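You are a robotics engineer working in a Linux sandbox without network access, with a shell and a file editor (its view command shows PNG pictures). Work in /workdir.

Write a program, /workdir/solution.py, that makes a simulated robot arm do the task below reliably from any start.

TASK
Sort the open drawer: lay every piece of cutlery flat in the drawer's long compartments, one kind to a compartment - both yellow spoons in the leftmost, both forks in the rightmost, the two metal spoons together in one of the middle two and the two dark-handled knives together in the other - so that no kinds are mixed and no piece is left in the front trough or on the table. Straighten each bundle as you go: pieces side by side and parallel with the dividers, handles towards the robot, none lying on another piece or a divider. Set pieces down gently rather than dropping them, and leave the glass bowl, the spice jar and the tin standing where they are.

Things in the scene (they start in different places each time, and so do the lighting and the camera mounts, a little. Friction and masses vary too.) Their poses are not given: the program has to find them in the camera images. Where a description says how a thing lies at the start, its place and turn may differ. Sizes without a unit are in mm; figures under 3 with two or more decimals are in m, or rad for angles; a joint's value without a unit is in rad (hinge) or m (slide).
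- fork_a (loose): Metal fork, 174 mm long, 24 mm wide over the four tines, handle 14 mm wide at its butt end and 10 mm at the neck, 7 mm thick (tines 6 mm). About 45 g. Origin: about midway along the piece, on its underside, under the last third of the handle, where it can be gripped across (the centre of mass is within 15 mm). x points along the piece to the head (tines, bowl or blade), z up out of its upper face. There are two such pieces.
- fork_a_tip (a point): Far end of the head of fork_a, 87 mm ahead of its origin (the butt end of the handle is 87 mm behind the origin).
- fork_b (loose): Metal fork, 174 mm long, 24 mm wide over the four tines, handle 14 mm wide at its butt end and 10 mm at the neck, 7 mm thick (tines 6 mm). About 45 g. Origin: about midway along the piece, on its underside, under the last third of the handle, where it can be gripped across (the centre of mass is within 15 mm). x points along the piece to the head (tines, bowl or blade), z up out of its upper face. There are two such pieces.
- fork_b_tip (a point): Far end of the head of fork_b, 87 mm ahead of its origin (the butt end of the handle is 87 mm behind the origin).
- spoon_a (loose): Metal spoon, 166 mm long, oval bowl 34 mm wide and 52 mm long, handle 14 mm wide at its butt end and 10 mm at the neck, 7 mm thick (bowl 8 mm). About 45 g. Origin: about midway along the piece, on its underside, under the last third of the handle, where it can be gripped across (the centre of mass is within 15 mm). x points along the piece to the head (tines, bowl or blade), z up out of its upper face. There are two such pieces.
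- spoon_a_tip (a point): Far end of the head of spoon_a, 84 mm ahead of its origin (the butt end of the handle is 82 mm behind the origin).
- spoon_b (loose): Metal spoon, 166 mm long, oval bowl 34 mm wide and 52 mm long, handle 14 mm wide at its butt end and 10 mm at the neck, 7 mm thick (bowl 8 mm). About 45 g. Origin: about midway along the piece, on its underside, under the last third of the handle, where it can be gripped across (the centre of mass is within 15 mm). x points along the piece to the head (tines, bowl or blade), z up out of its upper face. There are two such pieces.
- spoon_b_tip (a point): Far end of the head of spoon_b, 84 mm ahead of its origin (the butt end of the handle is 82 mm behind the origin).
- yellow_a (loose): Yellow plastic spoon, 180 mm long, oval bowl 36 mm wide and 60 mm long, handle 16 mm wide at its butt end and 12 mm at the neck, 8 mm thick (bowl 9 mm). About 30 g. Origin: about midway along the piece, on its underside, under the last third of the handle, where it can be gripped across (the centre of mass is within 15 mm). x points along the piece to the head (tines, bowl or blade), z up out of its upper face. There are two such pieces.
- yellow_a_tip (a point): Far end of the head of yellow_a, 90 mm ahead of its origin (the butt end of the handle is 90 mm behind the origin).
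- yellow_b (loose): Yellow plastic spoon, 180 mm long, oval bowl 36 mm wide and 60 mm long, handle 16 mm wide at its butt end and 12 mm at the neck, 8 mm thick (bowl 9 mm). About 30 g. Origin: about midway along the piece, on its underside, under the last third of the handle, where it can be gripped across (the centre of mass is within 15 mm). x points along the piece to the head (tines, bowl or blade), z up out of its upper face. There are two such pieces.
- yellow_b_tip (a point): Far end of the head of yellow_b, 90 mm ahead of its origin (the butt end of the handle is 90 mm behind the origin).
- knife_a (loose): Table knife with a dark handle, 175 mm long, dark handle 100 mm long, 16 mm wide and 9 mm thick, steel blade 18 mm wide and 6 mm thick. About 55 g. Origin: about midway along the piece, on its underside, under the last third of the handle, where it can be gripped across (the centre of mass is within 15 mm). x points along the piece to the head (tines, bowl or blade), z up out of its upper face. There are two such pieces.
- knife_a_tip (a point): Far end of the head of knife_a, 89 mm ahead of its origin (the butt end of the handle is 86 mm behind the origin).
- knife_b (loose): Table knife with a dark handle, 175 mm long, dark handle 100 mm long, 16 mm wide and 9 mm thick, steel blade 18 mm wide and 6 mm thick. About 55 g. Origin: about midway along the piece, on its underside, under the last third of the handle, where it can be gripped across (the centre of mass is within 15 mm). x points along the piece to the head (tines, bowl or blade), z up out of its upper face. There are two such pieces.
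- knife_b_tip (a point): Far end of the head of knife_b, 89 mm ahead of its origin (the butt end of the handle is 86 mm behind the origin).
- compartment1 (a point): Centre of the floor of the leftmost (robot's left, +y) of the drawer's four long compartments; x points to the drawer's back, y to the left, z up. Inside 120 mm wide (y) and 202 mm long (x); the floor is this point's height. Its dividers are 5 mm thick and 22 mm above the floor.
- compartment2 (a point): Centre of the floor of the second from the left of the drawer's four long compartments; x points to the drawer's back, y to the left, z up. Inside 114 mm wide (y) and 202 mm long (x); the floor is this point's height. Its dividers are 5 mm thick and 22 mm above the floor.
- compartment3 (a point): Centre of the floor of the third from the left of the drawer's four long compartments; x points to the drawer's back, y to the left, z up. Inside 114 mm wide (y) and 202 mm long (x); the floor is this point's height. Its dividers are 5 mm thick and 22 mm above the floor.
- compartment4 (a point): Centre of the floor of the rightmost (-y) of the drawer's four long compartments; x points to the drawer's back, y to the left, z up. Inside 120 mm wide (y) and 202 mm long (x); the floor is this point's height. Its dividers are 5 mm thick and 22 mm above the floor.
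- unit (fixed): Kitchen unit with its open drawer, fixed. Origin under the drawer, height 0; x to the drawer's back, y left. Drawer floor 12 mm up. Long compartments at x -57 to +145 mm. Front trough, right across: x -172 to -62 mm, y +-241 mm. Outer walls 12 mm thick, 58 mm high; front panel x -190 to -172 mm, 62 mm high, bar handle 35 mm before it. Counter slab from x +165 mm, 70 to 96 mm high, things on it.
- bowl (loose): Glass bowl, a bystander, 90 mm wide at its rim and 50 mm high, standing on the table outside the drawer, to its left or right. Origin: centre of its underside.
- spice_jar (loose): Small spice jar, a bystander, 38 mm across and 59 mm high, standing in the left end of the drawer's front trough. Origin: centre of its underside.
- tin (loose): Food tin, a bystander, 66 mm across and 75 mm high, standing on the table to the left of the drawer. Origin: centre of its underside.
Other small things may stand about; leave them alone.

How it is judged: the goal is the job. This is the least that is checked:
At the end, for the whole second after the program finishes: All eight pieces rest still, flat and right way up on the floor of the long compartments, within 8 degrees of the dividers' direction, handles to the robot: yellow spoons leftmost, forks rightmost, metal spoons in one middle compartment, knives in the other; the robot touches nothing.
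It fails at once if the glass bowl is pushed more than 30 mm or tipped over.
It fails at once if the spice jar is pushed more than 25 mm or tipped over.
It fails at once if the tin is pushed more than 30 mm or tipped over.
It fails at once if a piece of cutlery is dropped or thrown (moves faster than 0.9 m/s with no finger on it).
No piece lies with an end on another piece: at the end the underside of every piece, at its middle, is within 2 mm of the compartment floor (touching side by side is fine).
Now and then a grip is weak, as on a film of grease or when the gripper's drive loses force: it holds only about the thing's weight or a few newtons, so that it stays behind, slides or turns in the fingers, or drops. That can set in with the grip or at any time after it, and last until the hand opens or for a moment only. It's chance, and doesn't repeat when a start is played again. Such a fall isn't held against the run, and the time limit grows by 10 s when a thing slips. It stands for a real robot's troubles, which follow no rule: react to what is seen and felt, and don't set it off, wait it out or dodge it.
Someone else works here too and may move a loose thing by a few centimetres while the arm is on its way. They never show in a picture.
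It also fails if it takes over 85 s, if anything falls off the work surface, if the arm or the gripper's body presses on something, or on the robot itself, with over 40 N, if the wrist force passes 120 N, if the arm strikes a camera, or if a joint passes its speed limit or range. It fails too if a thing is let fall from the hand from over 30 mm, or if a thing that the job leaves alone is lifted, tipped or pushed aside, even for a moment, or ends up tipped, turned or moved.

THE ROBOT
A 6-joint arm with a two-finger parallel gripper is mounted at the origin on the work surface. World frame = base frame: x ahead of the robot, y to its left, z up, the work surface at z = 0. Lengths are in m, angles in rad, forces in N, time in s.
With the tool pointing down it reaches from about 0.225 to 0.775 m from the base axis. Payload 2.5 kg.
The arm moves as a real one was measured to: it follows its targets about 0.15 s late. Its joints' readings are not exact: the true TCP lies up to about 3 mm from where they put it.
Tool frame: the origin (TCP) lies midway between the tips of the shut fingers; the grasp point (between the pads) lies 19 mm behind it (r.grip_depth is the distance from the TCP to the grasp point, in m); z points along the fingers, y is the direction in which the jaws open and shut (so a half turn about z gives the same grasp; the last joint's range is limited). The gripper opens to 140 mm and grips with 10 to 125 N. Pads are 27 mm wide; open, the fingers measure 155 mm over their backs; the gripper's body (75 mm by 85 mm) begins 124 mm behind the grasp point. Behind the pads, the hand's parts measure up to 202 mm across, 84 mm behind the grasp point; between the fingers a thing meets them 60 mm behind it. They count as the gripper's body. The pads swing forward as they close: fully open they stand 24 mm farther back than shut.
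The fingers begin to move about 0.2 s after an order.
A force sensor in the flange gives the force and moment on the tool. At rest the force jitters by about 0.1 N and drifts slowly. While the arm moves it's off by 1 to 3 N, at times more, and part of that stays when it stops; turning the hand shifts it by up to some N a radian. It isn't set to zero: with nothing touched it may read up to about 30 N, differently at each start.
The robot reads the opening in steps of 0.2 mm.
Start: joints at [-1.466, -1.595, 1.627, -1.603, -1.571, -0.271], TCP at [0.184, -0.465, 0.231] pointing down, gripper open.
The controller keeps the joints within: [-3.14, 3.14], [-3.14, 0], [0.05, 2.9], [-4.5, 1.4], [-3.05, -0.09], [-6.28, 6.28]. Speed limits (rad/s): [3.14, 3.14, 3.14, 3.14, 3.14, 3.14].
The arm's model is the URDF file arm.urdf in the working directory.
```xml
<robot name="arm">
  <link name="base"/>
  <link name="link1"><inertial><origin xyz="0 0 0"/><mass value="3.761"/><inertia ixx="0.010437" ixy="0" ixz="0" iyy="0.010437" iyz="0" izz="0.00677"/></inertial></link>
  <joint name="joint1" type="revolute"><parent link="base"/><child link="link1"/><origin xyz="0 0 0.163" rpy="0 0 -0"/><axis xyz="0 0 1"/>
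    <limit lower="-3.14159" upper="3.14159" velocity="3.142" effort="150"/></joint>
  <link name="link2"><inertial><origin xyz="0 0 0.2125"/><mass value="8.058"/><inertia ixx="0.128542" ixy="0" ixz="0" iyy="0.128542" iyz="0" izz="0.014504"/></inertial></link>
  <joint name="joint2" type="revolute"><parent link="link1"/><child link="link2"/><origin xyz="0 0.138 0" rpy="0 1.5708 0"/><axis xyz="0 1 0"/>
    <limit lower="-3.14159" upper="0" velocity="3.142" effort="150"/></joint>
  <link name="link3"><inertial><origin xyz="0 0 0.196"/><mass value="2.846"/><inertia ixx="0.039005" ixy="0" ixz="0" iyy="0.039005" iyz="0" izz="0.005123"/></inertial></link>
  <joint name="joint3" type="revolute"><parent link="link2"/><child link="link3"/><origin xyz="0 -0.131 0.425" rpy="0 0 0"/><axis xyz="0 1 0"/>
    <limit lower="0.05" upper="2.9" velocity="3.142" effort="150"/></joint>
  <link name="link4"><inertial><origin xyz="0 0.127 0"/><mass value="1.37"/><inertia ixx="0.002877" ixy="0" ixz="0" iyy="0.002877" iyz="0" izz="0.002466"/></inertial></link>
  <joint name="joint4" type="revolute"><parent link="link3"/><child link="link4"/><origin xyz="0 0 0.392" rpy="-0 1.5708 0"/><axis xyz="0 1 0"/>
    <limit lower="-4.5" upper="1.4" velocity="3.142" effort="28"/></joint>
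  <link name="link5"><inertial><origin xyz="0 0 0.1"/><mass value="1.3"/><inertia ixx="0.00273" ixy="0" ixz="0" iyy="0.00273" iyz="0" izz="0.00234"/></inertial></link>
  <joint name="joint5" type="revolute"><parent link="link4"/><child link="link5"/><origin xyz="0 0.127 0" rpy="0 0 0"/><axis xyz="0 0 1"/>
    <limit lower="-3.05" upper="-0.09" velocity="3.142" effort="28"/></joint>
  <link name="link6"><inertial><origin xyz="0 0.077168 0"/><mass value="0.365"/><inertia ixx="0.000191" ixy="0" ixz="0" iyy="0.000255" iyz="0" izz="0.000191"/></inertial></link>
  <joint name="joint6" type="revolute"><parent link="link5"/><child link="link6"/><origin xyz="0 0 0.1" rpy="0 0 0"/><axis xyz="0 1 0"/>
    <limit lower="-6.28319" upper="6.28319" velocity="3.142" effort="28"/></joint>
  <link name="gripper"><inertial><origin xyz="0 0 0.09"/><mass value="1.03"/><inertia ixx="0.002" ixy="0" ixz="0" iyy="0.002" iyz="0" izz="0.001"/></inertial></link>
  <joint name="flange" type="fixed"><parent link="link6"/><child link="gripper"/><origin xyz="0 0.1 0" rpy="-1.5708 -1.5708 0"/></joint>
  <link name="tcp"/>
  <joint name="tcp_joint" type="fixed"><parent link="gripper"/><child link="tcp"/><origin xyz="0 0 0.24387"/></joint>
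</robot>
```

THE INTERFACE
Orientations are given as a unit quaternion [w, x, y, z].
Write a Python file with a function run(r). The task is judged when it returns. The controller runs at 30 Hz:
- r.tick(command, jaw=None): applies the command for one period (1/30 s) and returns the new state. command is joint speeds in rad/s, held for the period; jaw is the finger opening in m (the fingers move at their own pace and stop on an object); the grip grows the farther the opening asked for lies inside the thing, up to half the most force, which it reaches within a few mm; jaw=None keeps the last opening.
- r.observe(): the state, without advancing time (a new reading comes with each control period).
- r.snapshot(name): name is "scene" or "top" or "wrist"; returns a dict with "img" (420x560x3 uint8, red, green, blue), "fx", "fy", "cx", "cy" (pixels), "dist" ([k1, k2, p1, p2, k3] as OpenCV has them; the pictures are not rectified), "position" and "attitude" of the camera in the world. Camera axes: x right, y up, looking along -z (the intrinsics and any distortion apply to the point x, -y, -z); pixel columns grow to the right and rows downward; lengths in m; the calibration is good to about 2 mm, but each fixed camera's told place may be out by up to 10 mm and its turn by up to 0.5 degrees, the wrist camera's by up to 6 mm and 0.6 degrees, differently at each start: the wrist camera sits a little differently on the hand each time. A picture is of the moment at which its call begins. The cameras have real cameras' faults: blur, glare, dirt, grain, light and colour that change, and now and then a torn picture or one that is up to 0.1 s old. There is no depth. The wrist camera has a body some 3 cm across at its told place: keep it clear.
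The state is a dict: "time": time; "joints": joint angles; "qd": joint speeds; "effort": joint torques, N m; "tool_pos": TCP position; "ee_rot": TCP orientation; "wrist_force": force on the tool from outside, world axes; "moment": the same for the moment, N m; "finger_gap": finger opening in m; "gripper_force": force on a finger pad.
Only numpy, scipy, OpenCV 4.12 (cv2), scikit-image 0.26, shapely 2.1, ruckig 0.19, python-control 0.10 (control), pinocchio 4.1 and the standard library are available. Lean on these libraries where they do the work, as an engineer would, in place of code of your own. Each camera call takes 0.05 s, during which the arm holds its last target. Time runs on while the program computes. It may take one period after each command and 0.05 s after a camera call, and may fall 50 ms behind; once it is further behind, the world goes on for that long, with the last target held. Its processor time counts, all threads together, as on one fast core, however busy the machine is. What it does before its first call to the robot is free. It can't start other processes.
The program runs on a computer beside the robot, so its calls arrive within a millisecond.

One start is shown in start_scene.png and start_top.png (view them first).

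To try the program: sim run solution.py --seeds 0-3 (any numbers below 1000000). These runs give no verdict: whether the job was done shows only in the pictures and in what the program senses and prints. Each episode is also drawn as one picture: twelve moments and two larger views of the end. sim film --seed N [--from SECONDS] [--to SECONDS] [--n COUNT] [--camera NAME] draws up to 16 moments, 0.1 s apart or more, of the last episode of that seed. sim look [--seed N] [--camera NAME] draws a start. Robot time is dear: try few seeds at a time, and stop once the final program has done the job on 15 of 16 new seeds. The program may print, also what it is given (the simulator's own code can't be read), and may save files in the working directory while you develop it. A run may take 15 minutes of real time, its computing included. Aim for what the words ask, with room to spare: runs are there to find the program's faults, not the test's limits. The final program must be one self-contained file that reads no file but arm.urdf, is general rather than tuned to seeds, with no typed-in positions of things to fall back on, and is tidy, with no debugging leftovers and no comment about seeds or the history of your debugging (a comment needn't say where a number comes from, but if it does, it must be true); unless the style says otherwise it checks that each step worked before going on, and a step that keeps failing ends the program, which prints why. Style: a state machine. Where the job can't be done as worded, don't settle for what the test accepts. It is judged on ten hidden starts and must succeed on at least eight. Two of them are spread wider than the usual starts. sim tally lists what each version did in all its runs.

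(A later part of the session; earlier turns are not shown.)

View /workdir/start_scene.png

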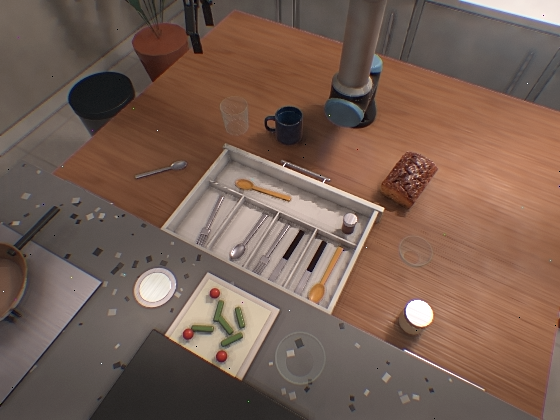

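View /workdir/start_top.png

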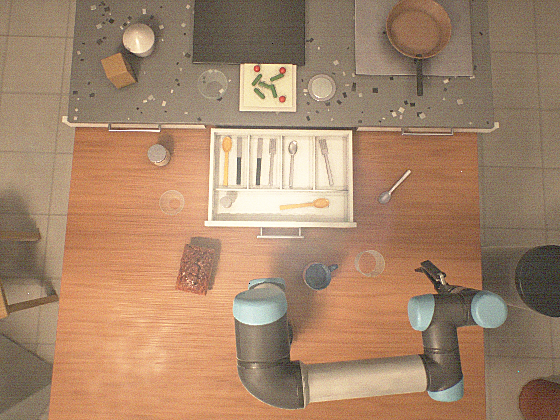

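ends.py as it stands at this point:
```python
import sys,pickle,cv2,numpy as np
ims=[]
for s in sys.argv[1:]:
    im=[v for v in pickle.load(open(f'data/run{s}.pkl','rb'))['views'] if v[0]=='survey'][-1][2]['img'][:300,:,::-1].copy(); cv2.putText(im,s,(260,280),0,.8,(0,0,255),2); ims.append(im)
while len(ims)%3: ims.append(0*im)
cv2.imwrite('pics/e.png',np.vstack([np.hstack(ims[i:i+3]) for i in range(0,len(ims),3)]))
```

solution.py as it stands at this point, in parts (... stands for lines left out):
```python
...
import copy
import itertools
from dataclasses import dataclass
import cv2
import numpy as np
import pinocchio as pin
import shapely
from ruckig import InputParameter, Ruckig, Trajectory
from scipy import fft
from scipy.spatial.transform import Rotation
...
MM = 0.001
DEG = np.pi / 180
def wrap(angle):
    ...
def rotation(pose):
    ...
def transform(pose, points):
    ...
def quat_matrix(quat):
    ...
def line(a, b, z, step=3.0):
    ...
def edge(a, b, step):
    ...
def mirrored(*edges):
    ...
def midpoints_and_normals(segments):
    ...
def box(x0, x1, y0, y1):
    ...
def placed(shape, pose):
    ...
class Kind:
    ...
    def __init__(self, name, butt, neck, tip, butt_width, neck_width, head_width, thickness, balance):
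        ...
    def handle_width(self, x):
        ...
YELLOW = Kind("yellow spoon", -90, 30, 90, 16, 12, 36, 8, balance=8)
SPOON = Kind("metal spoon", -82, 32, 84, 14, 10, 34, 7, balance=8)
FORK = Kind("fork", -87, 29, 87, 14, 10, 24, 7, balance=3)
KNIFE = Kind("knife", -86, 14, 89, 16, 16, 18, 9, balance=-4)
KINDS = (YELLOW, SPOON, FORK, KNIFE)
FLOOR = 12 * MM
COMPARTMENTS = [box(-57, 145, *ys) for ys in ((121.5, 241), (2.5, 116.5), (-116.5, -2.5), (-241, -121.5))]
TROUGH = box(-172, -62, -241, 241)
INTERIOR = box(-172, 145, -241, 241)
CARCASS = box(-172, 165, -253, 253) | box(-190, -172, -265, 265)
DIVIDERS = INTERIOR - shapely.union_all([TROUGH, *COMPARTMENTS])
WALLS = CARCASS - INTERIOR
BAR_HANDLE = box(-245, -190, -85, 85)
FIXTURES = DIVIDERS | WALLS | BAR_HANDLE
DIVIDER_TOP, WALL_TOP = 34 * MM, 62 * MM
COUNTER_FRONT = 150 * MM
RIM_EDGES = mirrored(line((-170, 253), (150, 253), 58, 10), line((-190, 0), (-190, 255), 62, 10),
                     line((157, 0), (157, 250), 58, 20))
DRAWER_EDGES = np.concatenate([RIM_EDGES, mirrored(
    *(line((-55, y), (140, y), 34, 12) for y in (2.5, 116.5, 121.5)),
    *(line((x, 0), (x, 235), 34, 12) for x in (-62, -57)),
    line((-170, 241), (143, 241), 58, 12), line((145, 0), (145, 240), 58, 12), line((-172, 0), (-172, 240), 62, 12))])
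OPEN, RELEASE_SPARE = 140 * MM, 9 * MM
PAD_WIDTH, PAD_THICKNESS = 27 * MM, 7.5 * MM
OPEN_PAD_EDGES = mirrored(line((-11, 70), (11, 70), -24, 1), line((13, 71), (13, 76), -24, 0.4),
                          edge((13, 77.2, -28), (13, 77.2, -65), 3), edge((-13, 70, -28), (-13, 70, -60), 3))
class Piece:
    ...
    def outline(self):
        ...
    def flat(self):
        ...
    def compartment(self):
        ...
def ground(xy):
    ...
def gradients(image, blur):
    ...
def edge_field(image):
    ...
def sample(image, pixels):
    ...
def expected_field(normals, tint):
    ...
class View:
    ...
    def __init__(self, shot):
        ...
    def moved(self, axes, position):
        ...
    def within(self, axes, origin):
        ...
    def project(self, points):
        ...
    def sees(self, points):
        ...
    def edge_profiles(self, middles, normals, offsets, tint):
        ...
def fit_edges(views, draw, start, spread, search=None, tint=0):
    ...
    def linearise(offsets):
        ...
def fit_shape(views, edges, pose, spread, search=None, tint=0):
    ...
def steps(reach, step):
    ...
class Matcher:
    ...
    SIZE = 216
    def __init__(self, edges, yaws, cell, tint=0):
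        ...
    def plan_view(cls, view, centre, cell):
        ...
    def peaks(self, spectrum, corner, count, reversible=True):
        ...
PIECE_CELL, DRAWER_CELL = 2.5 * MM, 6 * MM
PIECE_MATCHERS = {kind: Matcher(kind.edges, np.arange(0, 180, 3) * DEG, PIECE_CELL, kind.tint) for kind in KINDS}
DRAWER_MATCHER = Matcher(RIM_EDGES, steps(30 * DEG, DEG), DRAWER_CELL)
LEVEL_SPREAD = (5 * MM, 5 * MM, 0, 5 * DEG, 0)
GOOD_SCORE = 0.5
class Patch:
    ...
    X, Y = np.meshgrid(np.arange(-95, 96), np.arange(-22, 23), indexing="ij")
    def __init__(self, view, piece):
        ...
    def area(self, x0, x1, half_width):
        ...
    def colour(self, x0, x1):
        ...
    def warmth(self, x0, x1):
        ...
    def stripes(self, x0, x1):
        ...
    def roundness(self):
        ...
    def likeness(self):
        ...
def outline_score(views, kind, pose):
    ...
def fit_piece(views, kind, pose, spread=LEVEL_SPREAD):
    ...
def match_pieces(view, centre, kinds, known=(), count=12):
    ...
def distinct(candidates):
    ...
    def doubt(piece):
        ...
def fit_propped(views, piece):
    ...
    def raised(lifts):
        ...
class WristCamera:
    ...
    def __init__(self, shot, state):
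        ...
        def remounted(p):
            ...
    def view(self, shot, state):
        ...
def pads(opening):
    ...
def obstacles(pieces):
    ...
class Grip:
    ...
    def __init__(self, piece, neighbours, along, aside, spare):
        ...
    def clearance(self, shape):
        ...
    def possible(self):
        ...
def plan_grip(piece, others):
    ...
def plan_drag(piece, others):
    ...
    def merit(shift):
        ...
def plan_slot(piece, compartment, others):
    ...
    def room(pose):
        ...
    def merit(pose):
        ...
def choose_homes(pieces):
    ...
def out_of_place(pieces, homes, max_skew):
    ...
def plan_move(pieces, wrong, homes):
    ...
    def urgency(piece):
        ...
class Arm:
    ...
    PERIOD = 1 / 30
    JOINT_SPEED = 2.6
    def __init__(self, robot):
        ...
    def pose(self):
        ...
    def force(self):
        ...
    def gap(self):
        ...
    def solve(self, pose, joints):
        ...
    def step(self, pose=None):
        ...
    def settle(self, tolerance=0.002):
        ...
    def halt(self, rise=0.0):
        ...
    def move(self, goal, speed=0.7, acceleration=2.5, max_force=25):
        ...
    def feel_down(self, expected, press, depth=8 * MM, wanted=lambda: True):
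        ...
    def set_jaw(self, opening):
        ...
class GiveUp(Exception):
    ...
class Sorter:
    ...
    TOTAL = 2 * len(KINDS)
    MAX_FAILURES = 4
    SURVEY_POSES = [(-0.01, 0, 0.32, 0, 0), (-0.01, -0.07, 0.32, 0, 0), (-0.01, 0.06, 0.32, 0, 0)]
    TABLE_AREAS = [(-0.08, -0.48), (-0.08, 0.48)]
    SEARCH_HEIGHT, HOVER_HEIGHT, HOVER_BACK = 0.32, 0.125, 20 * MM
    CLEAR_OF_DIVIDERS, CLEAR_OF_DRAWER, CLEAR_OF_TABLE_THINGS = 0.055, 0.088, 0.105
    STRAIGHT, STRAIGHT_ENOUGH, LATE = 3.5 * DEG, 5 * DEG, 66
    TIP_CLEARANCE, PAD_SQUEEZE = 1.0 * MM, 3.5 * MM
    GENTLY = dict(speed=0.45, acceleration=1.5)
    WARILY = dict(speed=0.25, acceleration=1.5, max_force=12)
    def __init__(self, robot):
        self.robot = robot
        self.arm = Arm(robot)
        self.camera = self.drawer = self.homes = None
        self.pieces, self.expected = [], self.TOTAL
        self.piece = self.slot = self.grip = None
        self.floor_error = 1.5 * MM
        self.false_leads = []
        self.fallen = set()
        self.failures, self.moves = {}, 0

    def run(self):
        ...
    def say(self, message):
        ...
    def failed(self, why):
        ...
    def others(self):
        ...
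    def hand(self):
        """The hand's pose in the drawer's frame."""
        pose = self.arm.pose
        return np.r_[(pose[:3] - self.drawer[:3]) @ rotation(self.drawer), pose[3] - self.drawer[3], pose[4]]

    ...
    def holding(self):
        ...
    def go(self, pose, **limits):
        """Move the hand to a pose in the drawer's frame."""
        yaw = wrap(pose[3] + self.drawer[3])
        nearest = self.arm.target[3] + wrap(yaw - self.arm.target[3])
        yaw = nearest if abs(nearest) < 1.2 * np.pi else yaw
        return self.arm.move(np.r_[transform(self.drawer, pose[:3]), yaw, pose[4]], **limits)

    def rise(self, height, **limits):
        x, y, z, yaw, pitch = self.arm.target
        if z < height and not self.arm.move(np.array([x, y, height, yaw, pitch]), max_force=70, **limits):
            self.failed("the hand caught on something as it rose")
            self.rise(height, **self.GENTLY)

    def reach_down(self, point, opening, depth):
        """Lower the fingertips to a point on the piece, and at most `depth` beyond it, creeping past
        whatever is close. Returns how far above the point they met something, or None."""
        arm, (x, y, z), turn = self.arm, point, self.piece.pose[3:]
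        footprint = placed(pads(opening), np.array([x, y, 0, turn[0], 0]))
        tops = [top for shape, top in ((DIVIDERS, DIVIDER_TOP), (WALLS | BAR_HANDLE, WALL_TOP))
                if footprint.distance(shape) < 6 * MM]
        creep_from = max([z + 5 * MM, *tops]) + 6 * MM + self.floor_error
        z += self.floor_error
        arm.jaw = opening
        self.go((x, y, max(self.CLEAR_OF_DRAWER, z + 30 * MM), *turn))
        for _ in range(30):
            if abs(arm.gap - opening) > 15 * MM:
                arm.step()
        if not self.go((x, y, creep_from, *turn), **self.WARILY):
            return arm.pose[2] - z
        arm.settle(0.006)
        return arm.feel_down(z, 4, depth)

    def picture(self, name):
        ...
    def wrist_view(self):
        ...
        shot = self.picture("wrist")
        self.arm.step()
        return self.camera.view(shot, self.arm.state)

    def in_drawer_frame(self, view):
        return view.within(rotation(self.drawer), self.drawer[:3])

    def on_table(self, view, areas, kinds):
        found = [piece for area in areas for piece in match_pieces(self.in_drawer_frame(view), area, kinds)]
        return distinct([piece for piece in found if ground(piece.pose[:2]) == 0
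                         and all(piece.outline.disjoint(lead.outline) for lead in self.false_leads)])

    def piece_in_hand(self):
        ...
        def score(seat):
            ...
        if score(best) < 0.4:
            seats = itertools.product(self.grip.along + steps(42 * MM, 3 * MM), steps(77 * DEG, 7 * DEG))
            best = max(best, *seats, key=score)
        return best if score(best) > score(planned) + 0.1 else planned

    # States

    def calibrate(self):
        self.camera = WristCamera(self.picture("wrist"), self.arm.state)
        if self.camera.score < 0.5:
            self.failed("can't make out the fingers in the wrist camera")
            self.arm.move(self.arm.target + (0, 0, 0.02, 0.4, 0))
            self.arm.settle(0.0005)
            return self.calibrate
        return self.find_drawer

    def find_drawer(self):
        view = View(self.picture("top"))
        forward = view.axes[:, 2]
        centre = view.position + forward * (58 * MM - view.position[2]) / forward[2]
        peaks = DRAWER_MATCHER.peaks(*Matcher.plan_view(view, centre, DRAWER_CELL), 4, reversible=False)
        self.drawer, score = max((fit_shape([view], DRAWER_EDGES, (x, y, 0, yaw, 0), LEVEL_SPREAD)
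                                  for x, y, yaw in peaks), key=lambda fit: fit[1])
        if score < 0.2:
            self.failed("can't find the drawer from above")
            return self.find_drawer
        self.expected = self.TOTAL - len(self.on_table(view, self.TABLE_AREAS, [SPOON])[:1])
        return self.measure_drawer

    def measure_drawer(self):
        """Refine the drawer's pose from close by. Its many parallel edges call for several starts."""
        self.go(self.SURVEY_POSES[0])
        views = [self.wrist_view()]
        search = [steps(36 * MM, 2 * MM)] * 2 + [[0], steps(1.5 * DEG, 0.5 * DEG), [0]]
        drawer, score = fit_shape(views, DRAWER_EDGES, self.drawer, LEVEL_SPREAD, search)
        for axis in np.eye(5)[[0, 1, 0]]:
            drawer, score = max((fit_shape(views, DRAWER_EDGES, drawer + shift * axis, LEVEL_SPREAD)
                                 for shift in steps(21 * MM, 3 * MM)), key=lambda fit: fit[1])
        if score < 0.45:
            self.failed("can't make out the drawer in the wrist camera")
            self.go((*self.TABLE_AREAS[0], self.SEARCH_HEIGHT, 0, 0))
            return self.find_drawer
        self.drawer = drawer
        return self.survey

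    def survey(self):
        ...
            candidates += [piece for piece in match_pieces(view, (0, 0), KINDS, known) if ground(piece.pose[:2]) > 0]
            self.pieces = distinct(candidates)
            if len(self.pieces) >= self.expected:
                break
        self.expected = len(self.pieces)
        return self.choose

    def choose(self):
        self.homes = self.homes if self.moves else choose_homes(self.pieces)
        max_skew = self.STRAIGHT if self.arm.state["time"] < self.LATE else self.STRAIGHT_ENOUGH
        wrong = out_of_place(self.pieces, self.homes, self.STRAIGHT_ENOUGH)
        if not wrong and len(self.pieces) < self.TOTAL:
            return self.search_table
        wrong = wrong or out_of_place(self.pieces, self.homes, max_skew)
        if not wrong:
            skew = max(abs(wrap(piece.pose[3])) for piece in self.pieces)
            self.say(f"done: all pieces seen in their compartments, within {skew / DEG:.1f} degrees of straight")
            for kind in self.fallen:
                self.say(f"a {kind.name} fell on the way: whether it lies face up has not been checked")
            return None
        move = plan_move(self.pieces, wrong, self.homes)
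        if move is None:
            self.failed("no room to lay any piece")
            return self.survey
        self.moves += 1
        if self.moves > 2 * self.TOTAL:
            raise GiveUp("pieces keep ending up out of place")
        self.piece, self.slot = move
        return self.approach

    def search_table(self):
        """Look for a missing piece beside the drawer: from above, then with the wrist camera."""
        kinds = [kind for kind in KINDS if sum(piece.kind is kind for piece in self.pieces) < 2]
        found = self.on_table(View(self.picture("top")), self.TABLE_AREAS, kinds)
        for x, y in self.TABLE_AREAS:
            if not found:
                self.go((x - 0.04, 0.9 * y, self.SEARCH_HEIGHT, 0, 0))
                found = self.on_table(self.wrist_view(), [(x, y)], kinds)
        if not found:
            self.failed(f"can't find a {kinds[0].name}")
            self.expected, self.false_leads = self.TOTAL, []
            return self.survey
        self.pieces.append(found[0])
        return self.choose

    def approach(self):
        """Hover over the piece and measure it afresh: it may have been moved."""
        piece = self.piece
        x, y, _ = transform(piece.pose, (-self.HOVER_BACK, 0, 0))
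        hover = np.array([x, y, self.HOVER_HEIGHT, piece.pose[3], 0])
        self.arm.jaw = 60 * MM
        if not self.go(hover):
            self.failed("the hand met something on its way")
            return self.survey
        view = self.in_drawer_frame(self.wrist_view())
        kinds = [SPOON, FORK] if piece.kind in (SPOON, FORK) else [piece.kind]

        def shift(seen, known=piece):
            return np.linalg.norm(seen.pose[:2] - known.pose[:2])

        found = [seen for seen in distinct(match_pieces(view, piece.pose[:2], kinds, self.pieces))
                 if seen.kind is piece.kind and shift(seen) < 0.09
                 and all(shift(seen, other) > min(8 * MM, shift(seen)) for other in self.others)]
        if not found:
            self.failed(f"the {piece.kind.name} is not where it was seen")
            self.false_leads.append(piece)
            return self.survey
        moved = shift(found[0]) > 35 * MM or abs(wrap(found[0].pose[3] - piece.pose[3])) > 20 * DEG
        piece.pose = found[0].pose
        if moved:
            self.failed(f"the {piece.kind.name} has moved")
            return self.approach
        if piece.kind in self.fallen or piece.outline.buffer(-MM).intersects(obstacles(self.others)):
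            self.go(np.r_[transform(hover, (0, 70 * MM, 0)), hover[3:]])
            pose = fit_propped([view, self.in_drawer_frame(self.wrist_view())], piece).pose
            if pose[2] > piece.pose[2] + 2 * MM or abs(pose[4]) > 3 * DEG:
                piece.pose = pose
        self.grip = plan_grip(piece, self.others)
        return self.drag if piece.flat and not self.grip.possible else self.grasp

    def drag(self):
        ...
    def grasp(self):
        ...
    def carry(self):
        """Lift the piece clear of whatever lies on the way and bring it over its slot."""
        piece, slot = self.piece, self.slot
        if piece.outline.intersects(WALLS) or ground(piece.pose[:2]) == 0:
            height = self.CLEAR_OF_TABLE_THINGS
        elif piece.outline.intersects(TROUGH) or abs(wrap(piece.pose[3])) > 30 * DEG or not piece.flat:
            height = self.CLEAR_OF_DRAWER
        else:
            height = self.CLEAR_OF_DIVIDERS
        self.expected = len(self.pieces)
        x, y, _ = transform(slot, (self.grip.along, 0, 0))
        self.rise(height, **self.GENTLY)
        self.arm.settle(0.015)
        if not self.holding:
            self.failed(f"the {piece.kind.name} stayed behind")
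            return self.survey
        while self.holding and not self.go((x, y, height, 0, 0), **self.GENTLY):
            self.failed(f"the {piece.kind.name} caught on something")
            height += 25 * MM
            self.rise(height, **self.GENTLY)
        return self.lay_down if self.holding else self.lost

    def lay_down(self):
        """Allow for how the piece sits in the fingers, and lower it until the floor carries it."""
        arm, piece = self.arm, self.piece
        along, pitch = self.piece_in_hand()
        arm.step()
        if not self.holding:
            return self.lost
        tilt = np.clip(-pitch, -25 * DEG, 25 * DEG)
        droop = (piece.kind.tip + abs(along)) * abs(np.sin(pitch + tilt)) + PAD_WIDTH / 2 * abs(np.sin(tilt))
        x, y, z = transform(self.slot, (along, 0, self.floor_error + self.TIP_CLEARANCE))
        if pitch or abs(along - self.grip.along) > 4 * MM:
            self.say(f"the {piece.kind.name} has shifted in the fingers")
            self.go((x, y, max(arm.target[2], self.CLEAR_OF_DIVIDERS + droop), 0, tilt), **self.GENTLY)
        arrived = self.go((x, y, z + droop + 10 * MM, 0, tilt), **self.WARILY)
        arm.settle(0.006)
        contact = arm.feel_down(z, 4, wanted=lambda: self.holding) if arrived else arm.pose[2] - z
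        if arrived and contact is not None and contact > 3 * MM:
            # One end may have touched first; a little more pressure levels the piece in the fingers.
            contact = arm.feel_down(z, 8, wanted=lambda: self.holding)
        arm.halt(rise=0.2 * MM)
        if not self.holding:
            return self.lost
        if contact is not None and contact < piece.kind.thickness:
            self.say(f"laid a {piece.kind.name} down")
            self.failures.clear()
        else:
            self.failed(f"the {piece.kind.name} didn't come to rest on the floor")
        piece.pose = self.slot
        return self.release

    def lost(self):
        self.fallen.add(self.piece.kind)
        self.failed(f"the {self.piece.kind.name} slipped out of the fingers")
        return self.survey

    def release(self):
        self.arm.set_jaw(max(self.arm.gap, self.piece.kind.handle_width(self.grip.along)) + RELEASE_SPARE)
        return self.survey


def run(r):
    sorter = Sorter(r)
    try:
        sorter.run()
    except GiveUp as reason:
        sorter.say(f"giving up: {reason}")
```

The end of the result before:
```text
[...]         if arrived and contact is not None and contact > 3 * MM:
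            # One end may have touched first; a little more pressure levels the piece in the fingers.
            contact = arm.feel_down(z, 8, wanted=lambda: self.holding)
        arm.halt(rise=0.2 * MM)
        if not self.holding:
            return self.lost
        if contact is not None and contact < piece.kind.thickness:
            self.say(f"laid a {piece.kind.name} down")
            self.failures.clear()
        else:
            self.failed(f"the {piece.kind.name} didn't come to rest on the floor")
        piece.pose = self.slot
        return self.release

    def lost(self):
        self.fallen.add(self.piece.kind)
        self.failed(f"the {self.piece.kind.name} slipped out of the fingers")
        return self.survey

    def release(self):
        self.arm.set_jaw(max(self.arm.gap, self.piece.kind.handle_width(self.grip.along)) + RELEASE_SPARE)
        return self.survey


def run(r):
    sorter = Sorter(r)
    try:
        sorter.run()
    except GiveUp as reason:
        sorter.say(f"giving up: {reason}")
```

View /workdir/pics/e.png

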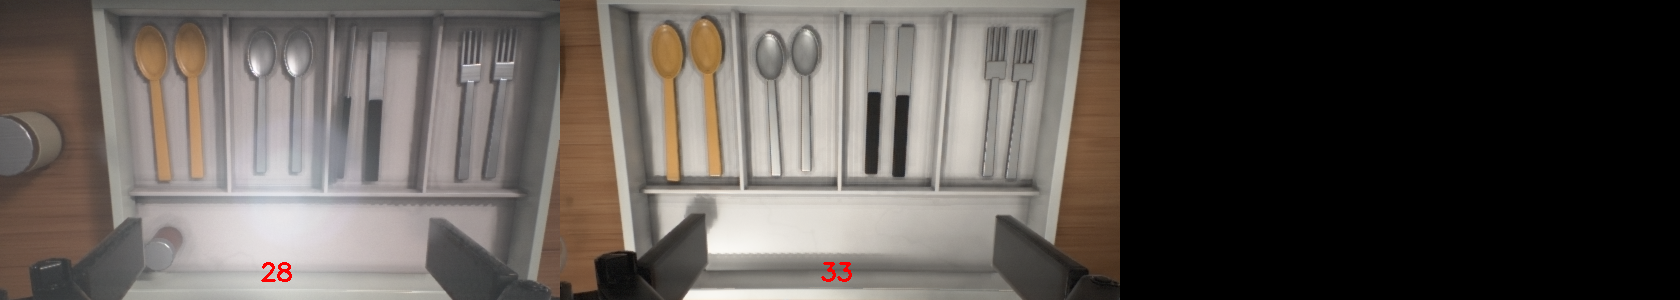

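```bash
cd /workdir; cp hooks_plain.py hooks.py; python3 - <<'E'
s=open('solution.py').read()
def rep(a,b):
    global s
    assert a in s,a
    s=s.replace(a,b)
rep('''drawer's frame."""
        yaw = wrap''','''drawer's frame. Returns False if it met something."""
        yaw = wrap''')
rep('''    def rise(self''','''    def travel(self, pose, **limits):
        """Move through what should be free space; if it isn't, try again higher up."""
        pose = np.array(pose, float)
        while not self.go(pose, **limits):
            self.failed("the hand met something on its way")
            self.rise(self.arm.target[2] + 25 * MM, **self.GENTLY)
            pose[2] = max(pose[2], self.arm.target[2])

    def rise(self''')
for x in ("(x, y, max(self.CLEAR_OF_DRAWER","self.SURVEY_POSES[0]","(*self.TABLE_AREAS","pose)\n            view","(x - 0.04","np.r_[transform(hover","(x, y, max(arm.target[2]"):
    rep("self.go("+x,"self.travel("+x)
rep('''        if not self.go(hover):
            self.failed("the hand met something on its way")
            return self.survey
''','''        self.travel(hover)
''')
a=s.index("        while self.holding and not self.go"); b=s.index("        return self.lay_down if")
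s=s[:a]+"        self.travel((x, y, height, 0, 0), **self.GENTLY)\n"+s[b:]
rep("def on_table(self, view, areas, kinds):","def on_table(self, view, areas, kinds, ruled_out=()):"); rep("for lead in self.false_leads)","for lead in ruled_out)")
rep("self.TABLE_AREAS, kinds)","self.TABLE_AREAS, kinds, self.false_leads)")
rep('''    def choose(self):
''','''    def choose(self):
        """Pick the next move: strays first, then missing pieces, then slight skews while there is time."""
''')
rep('''    def calibrate(self):
''','''    def calibrate(self):
        """Learn how the wrist camera sits on the hand."""
''')
rep('''    def find_drawer(self):
''','''    def find_drawer(self):
        """Find the drawer roughly with the top camera, and see whether a spoon lies beside it."""
''')
rep('''    def lost(self):
''','''    def lost(self):
        """The piece fell on the way, so it may now lie anywhere and at any height."""
''')
rep('''    def release(self):
        self.arm.set_jaw(max(self.arm.gap, self.piece.kind.handle_width(self.grip.along)) + RELEASE_SPARE)
''','''    def release(self):
        """Open the fingers only a little, so that they leave the neighbouring piece alone."""
        self.arm.set_jaw(max(self.arm.gap, self.piece.kind.handle_width(self.grip.along)) + RELEASE_SPARE)
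        if self.arm.gap < self.arm.jaw - RELEASE_SPARE + MM:
            self.failed("the fingers didn't open")
            return self.release
''')
rep("        self.floor_error = 1.5 * MM\n","        self.floor_error = 1.5 * MM  # how much too high the joints put the floor; updated at each touch\n")
open('solution.py','w').write(s)
E
awk 'length>120' solution.py; python3 -m pyflakes solution.py 2>&1 | head -3
cat > fin.py <<'E'
import sys,glob,cv2,numpy as np,os
ims=[]
for s in sys.argv[1:]:
    f=max(glob.glob(f'pics/film_*_{s}.png'),key=os.path.getmtime); im=cv2.imread(f); im=np.hstack([im[675:1025,:600],im[745:1095,730:1070]]); cv2.putText(im,s,(270,340),0,.8,(0,0,255),2); ims.append(im)
if len(ims)%2: ims.append(0*im)
cv2.imwrite('pics/e.png',np.vstack([np.hstack(ims[i:i+2]) for i in range(0,len(ims),2)]))
E
sim run solution.py --seeds 100-107 | grep -v drawn; python3 fin.py $(seq 100 107)
```

View /workdir/pics/e.png

```text
seed 100: ran (55.38 s, 3.75 s of it while the program computed)
  peaks (forces smoothed over 0.04 s; joint_speed as a share of its limit): {'wrist_N': 13.85, 'joint_speed': 0.77}
  printed:
      7.1 s  the fork stayed behind
     15.0 s  laid a fork down
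     23.5 s  laid a fork down
     31.7 s  laid a knife down
     41.1 s  laid a yellow spoon down
     51.7 s  laid a metal spoon down
     54.1 s  done: all pieces seen in their compartments, within 1.9 degrees of straight
seed 101: ran (49.42 s, 3.02 s of it while the program computed)
  peaks (forces smoothed over 0.04 s; joint_speed as a share of its limit): {'wrist_N': 28.17, 'joint_speed': 0.77}
  printed:
      8.7 s  laid a fork down
     16.8 s  laid a knife down
     25.4 s  laid a fork down
     34.9 s  laid a yellow spoon down
     45.8 s  laid a metal spoon down
     48.1 s  done: all pieces seen in their compartments, within 2.4 degrees of straight
seed 102: ran (49.88 s, 3.18 s of it while the program computed)
  peaks (forces smoothed over 0.04 s; joint_speed as a share of its limit): {'wrist_N': 17.5, 'joint_speed': 0.77}; upsets: ['spoon_b was moved 26 mm at 16.3 s']
  printed:
      9.4 s  laid a knife down
     17.9 s  laid a fork down
     27.7 s  laid a yellow spoon down
     38.5 s  laid a metal spoon down
     46.3 s  laid a metal spoon down
     48.6 s  done: all pieces seen in their compartments, within 1.9 degrees of straight
seed 103: ran (49.96 s, 3.38 s of it while the program computed)
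  peaks (forces smoothed over 0.04 s; joint_speed as a share of its limit): {'wrist_N': 17.27, 'joint_speed': 0.77}; upsets: ['spoon_b was moved 18 mm at 21.1 s']
  printed:
      8.9 s  laid a fork down
     17.3 s  laid a fork down
     25.4 s  laid a knife down
     35.0 s  laid a yellow spoon down
     45.1 s  laid a metal spoon down
     48.7 s  done: all pieces seen in their compartments, within 3.4 degrees of straight
seed 104: ran (32.88 s, 2.32 s of it while the program computed)
  peaks (forces smoothed over 0.04 s; joint_speed as a share of its limit): {'wrist_N': 13.48, 'joint_speed': 0.77}
  printed:
      9.7 s  laid a fork down
     19.3 s  laid a yellow spoon down
     29.3 s  laid a metal spoon down
     31.6 s  done: all pieces seen in their compartments, within 2.9 degrees of straight
seed 105: ran (41.89 s, 2.67 s of it while the program computed)
  peaks (forces smoothed over 0.04 s; joint_speed as a share of its limit): {'wrist_N': 15.07, 'joint_speed': 0.77}; upsets: ['spoon_b was moved 29 mm at 12.7 s']
  printed:
      8.8 s  laid a knife down
     17.5 s  laid a fork down
     27.1 s  laid a yellow spoon down
     38.3 s  laid a metal spoon down
     40.6 s  done: all pieces seen in their compartments, within 2.0 degrees of straight
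seed 106: ran (57.38 s, 3.59 s of it while the program computed)
  peaks (forces smoothed over 0.04 s; joint_speed as a share of its limit): {'wrist_N': 15.82, 'joint_speed': 0.77}
  printed:
      9.0 s  laid a fork down
     17.4 s  laid a fork down
     25.6 s  laid a knife down
     35.3 s  laid a yellow spoon down
     46.0 s  laid a metal spoon down
     53.8 s  laid a metal spoon down
     56.1 s  done: all pieces seen in their compartments, within 2.3 degrees of straight
seed 107: ran (54.76 s, 3.62 s of it while the program computed)
  peaks (forces smoothed over 0.04 s; joint_speed as a share of its limit): {'wrist_N': 15.91, 'joint_speed': 0.77}
  printed:
      7.0 s  the knife stayed behind
     14.6 s  laid a knife down
     22.8 s  laid a fork down
     31.6 s  laid a fork down
     41.0 s  laid a yellow spoon down
     51.2 s  laid a metal spoon down
     53.5 s  done: all pieces seen in their compartments, within 2.8 degrees of straight
8 run
```

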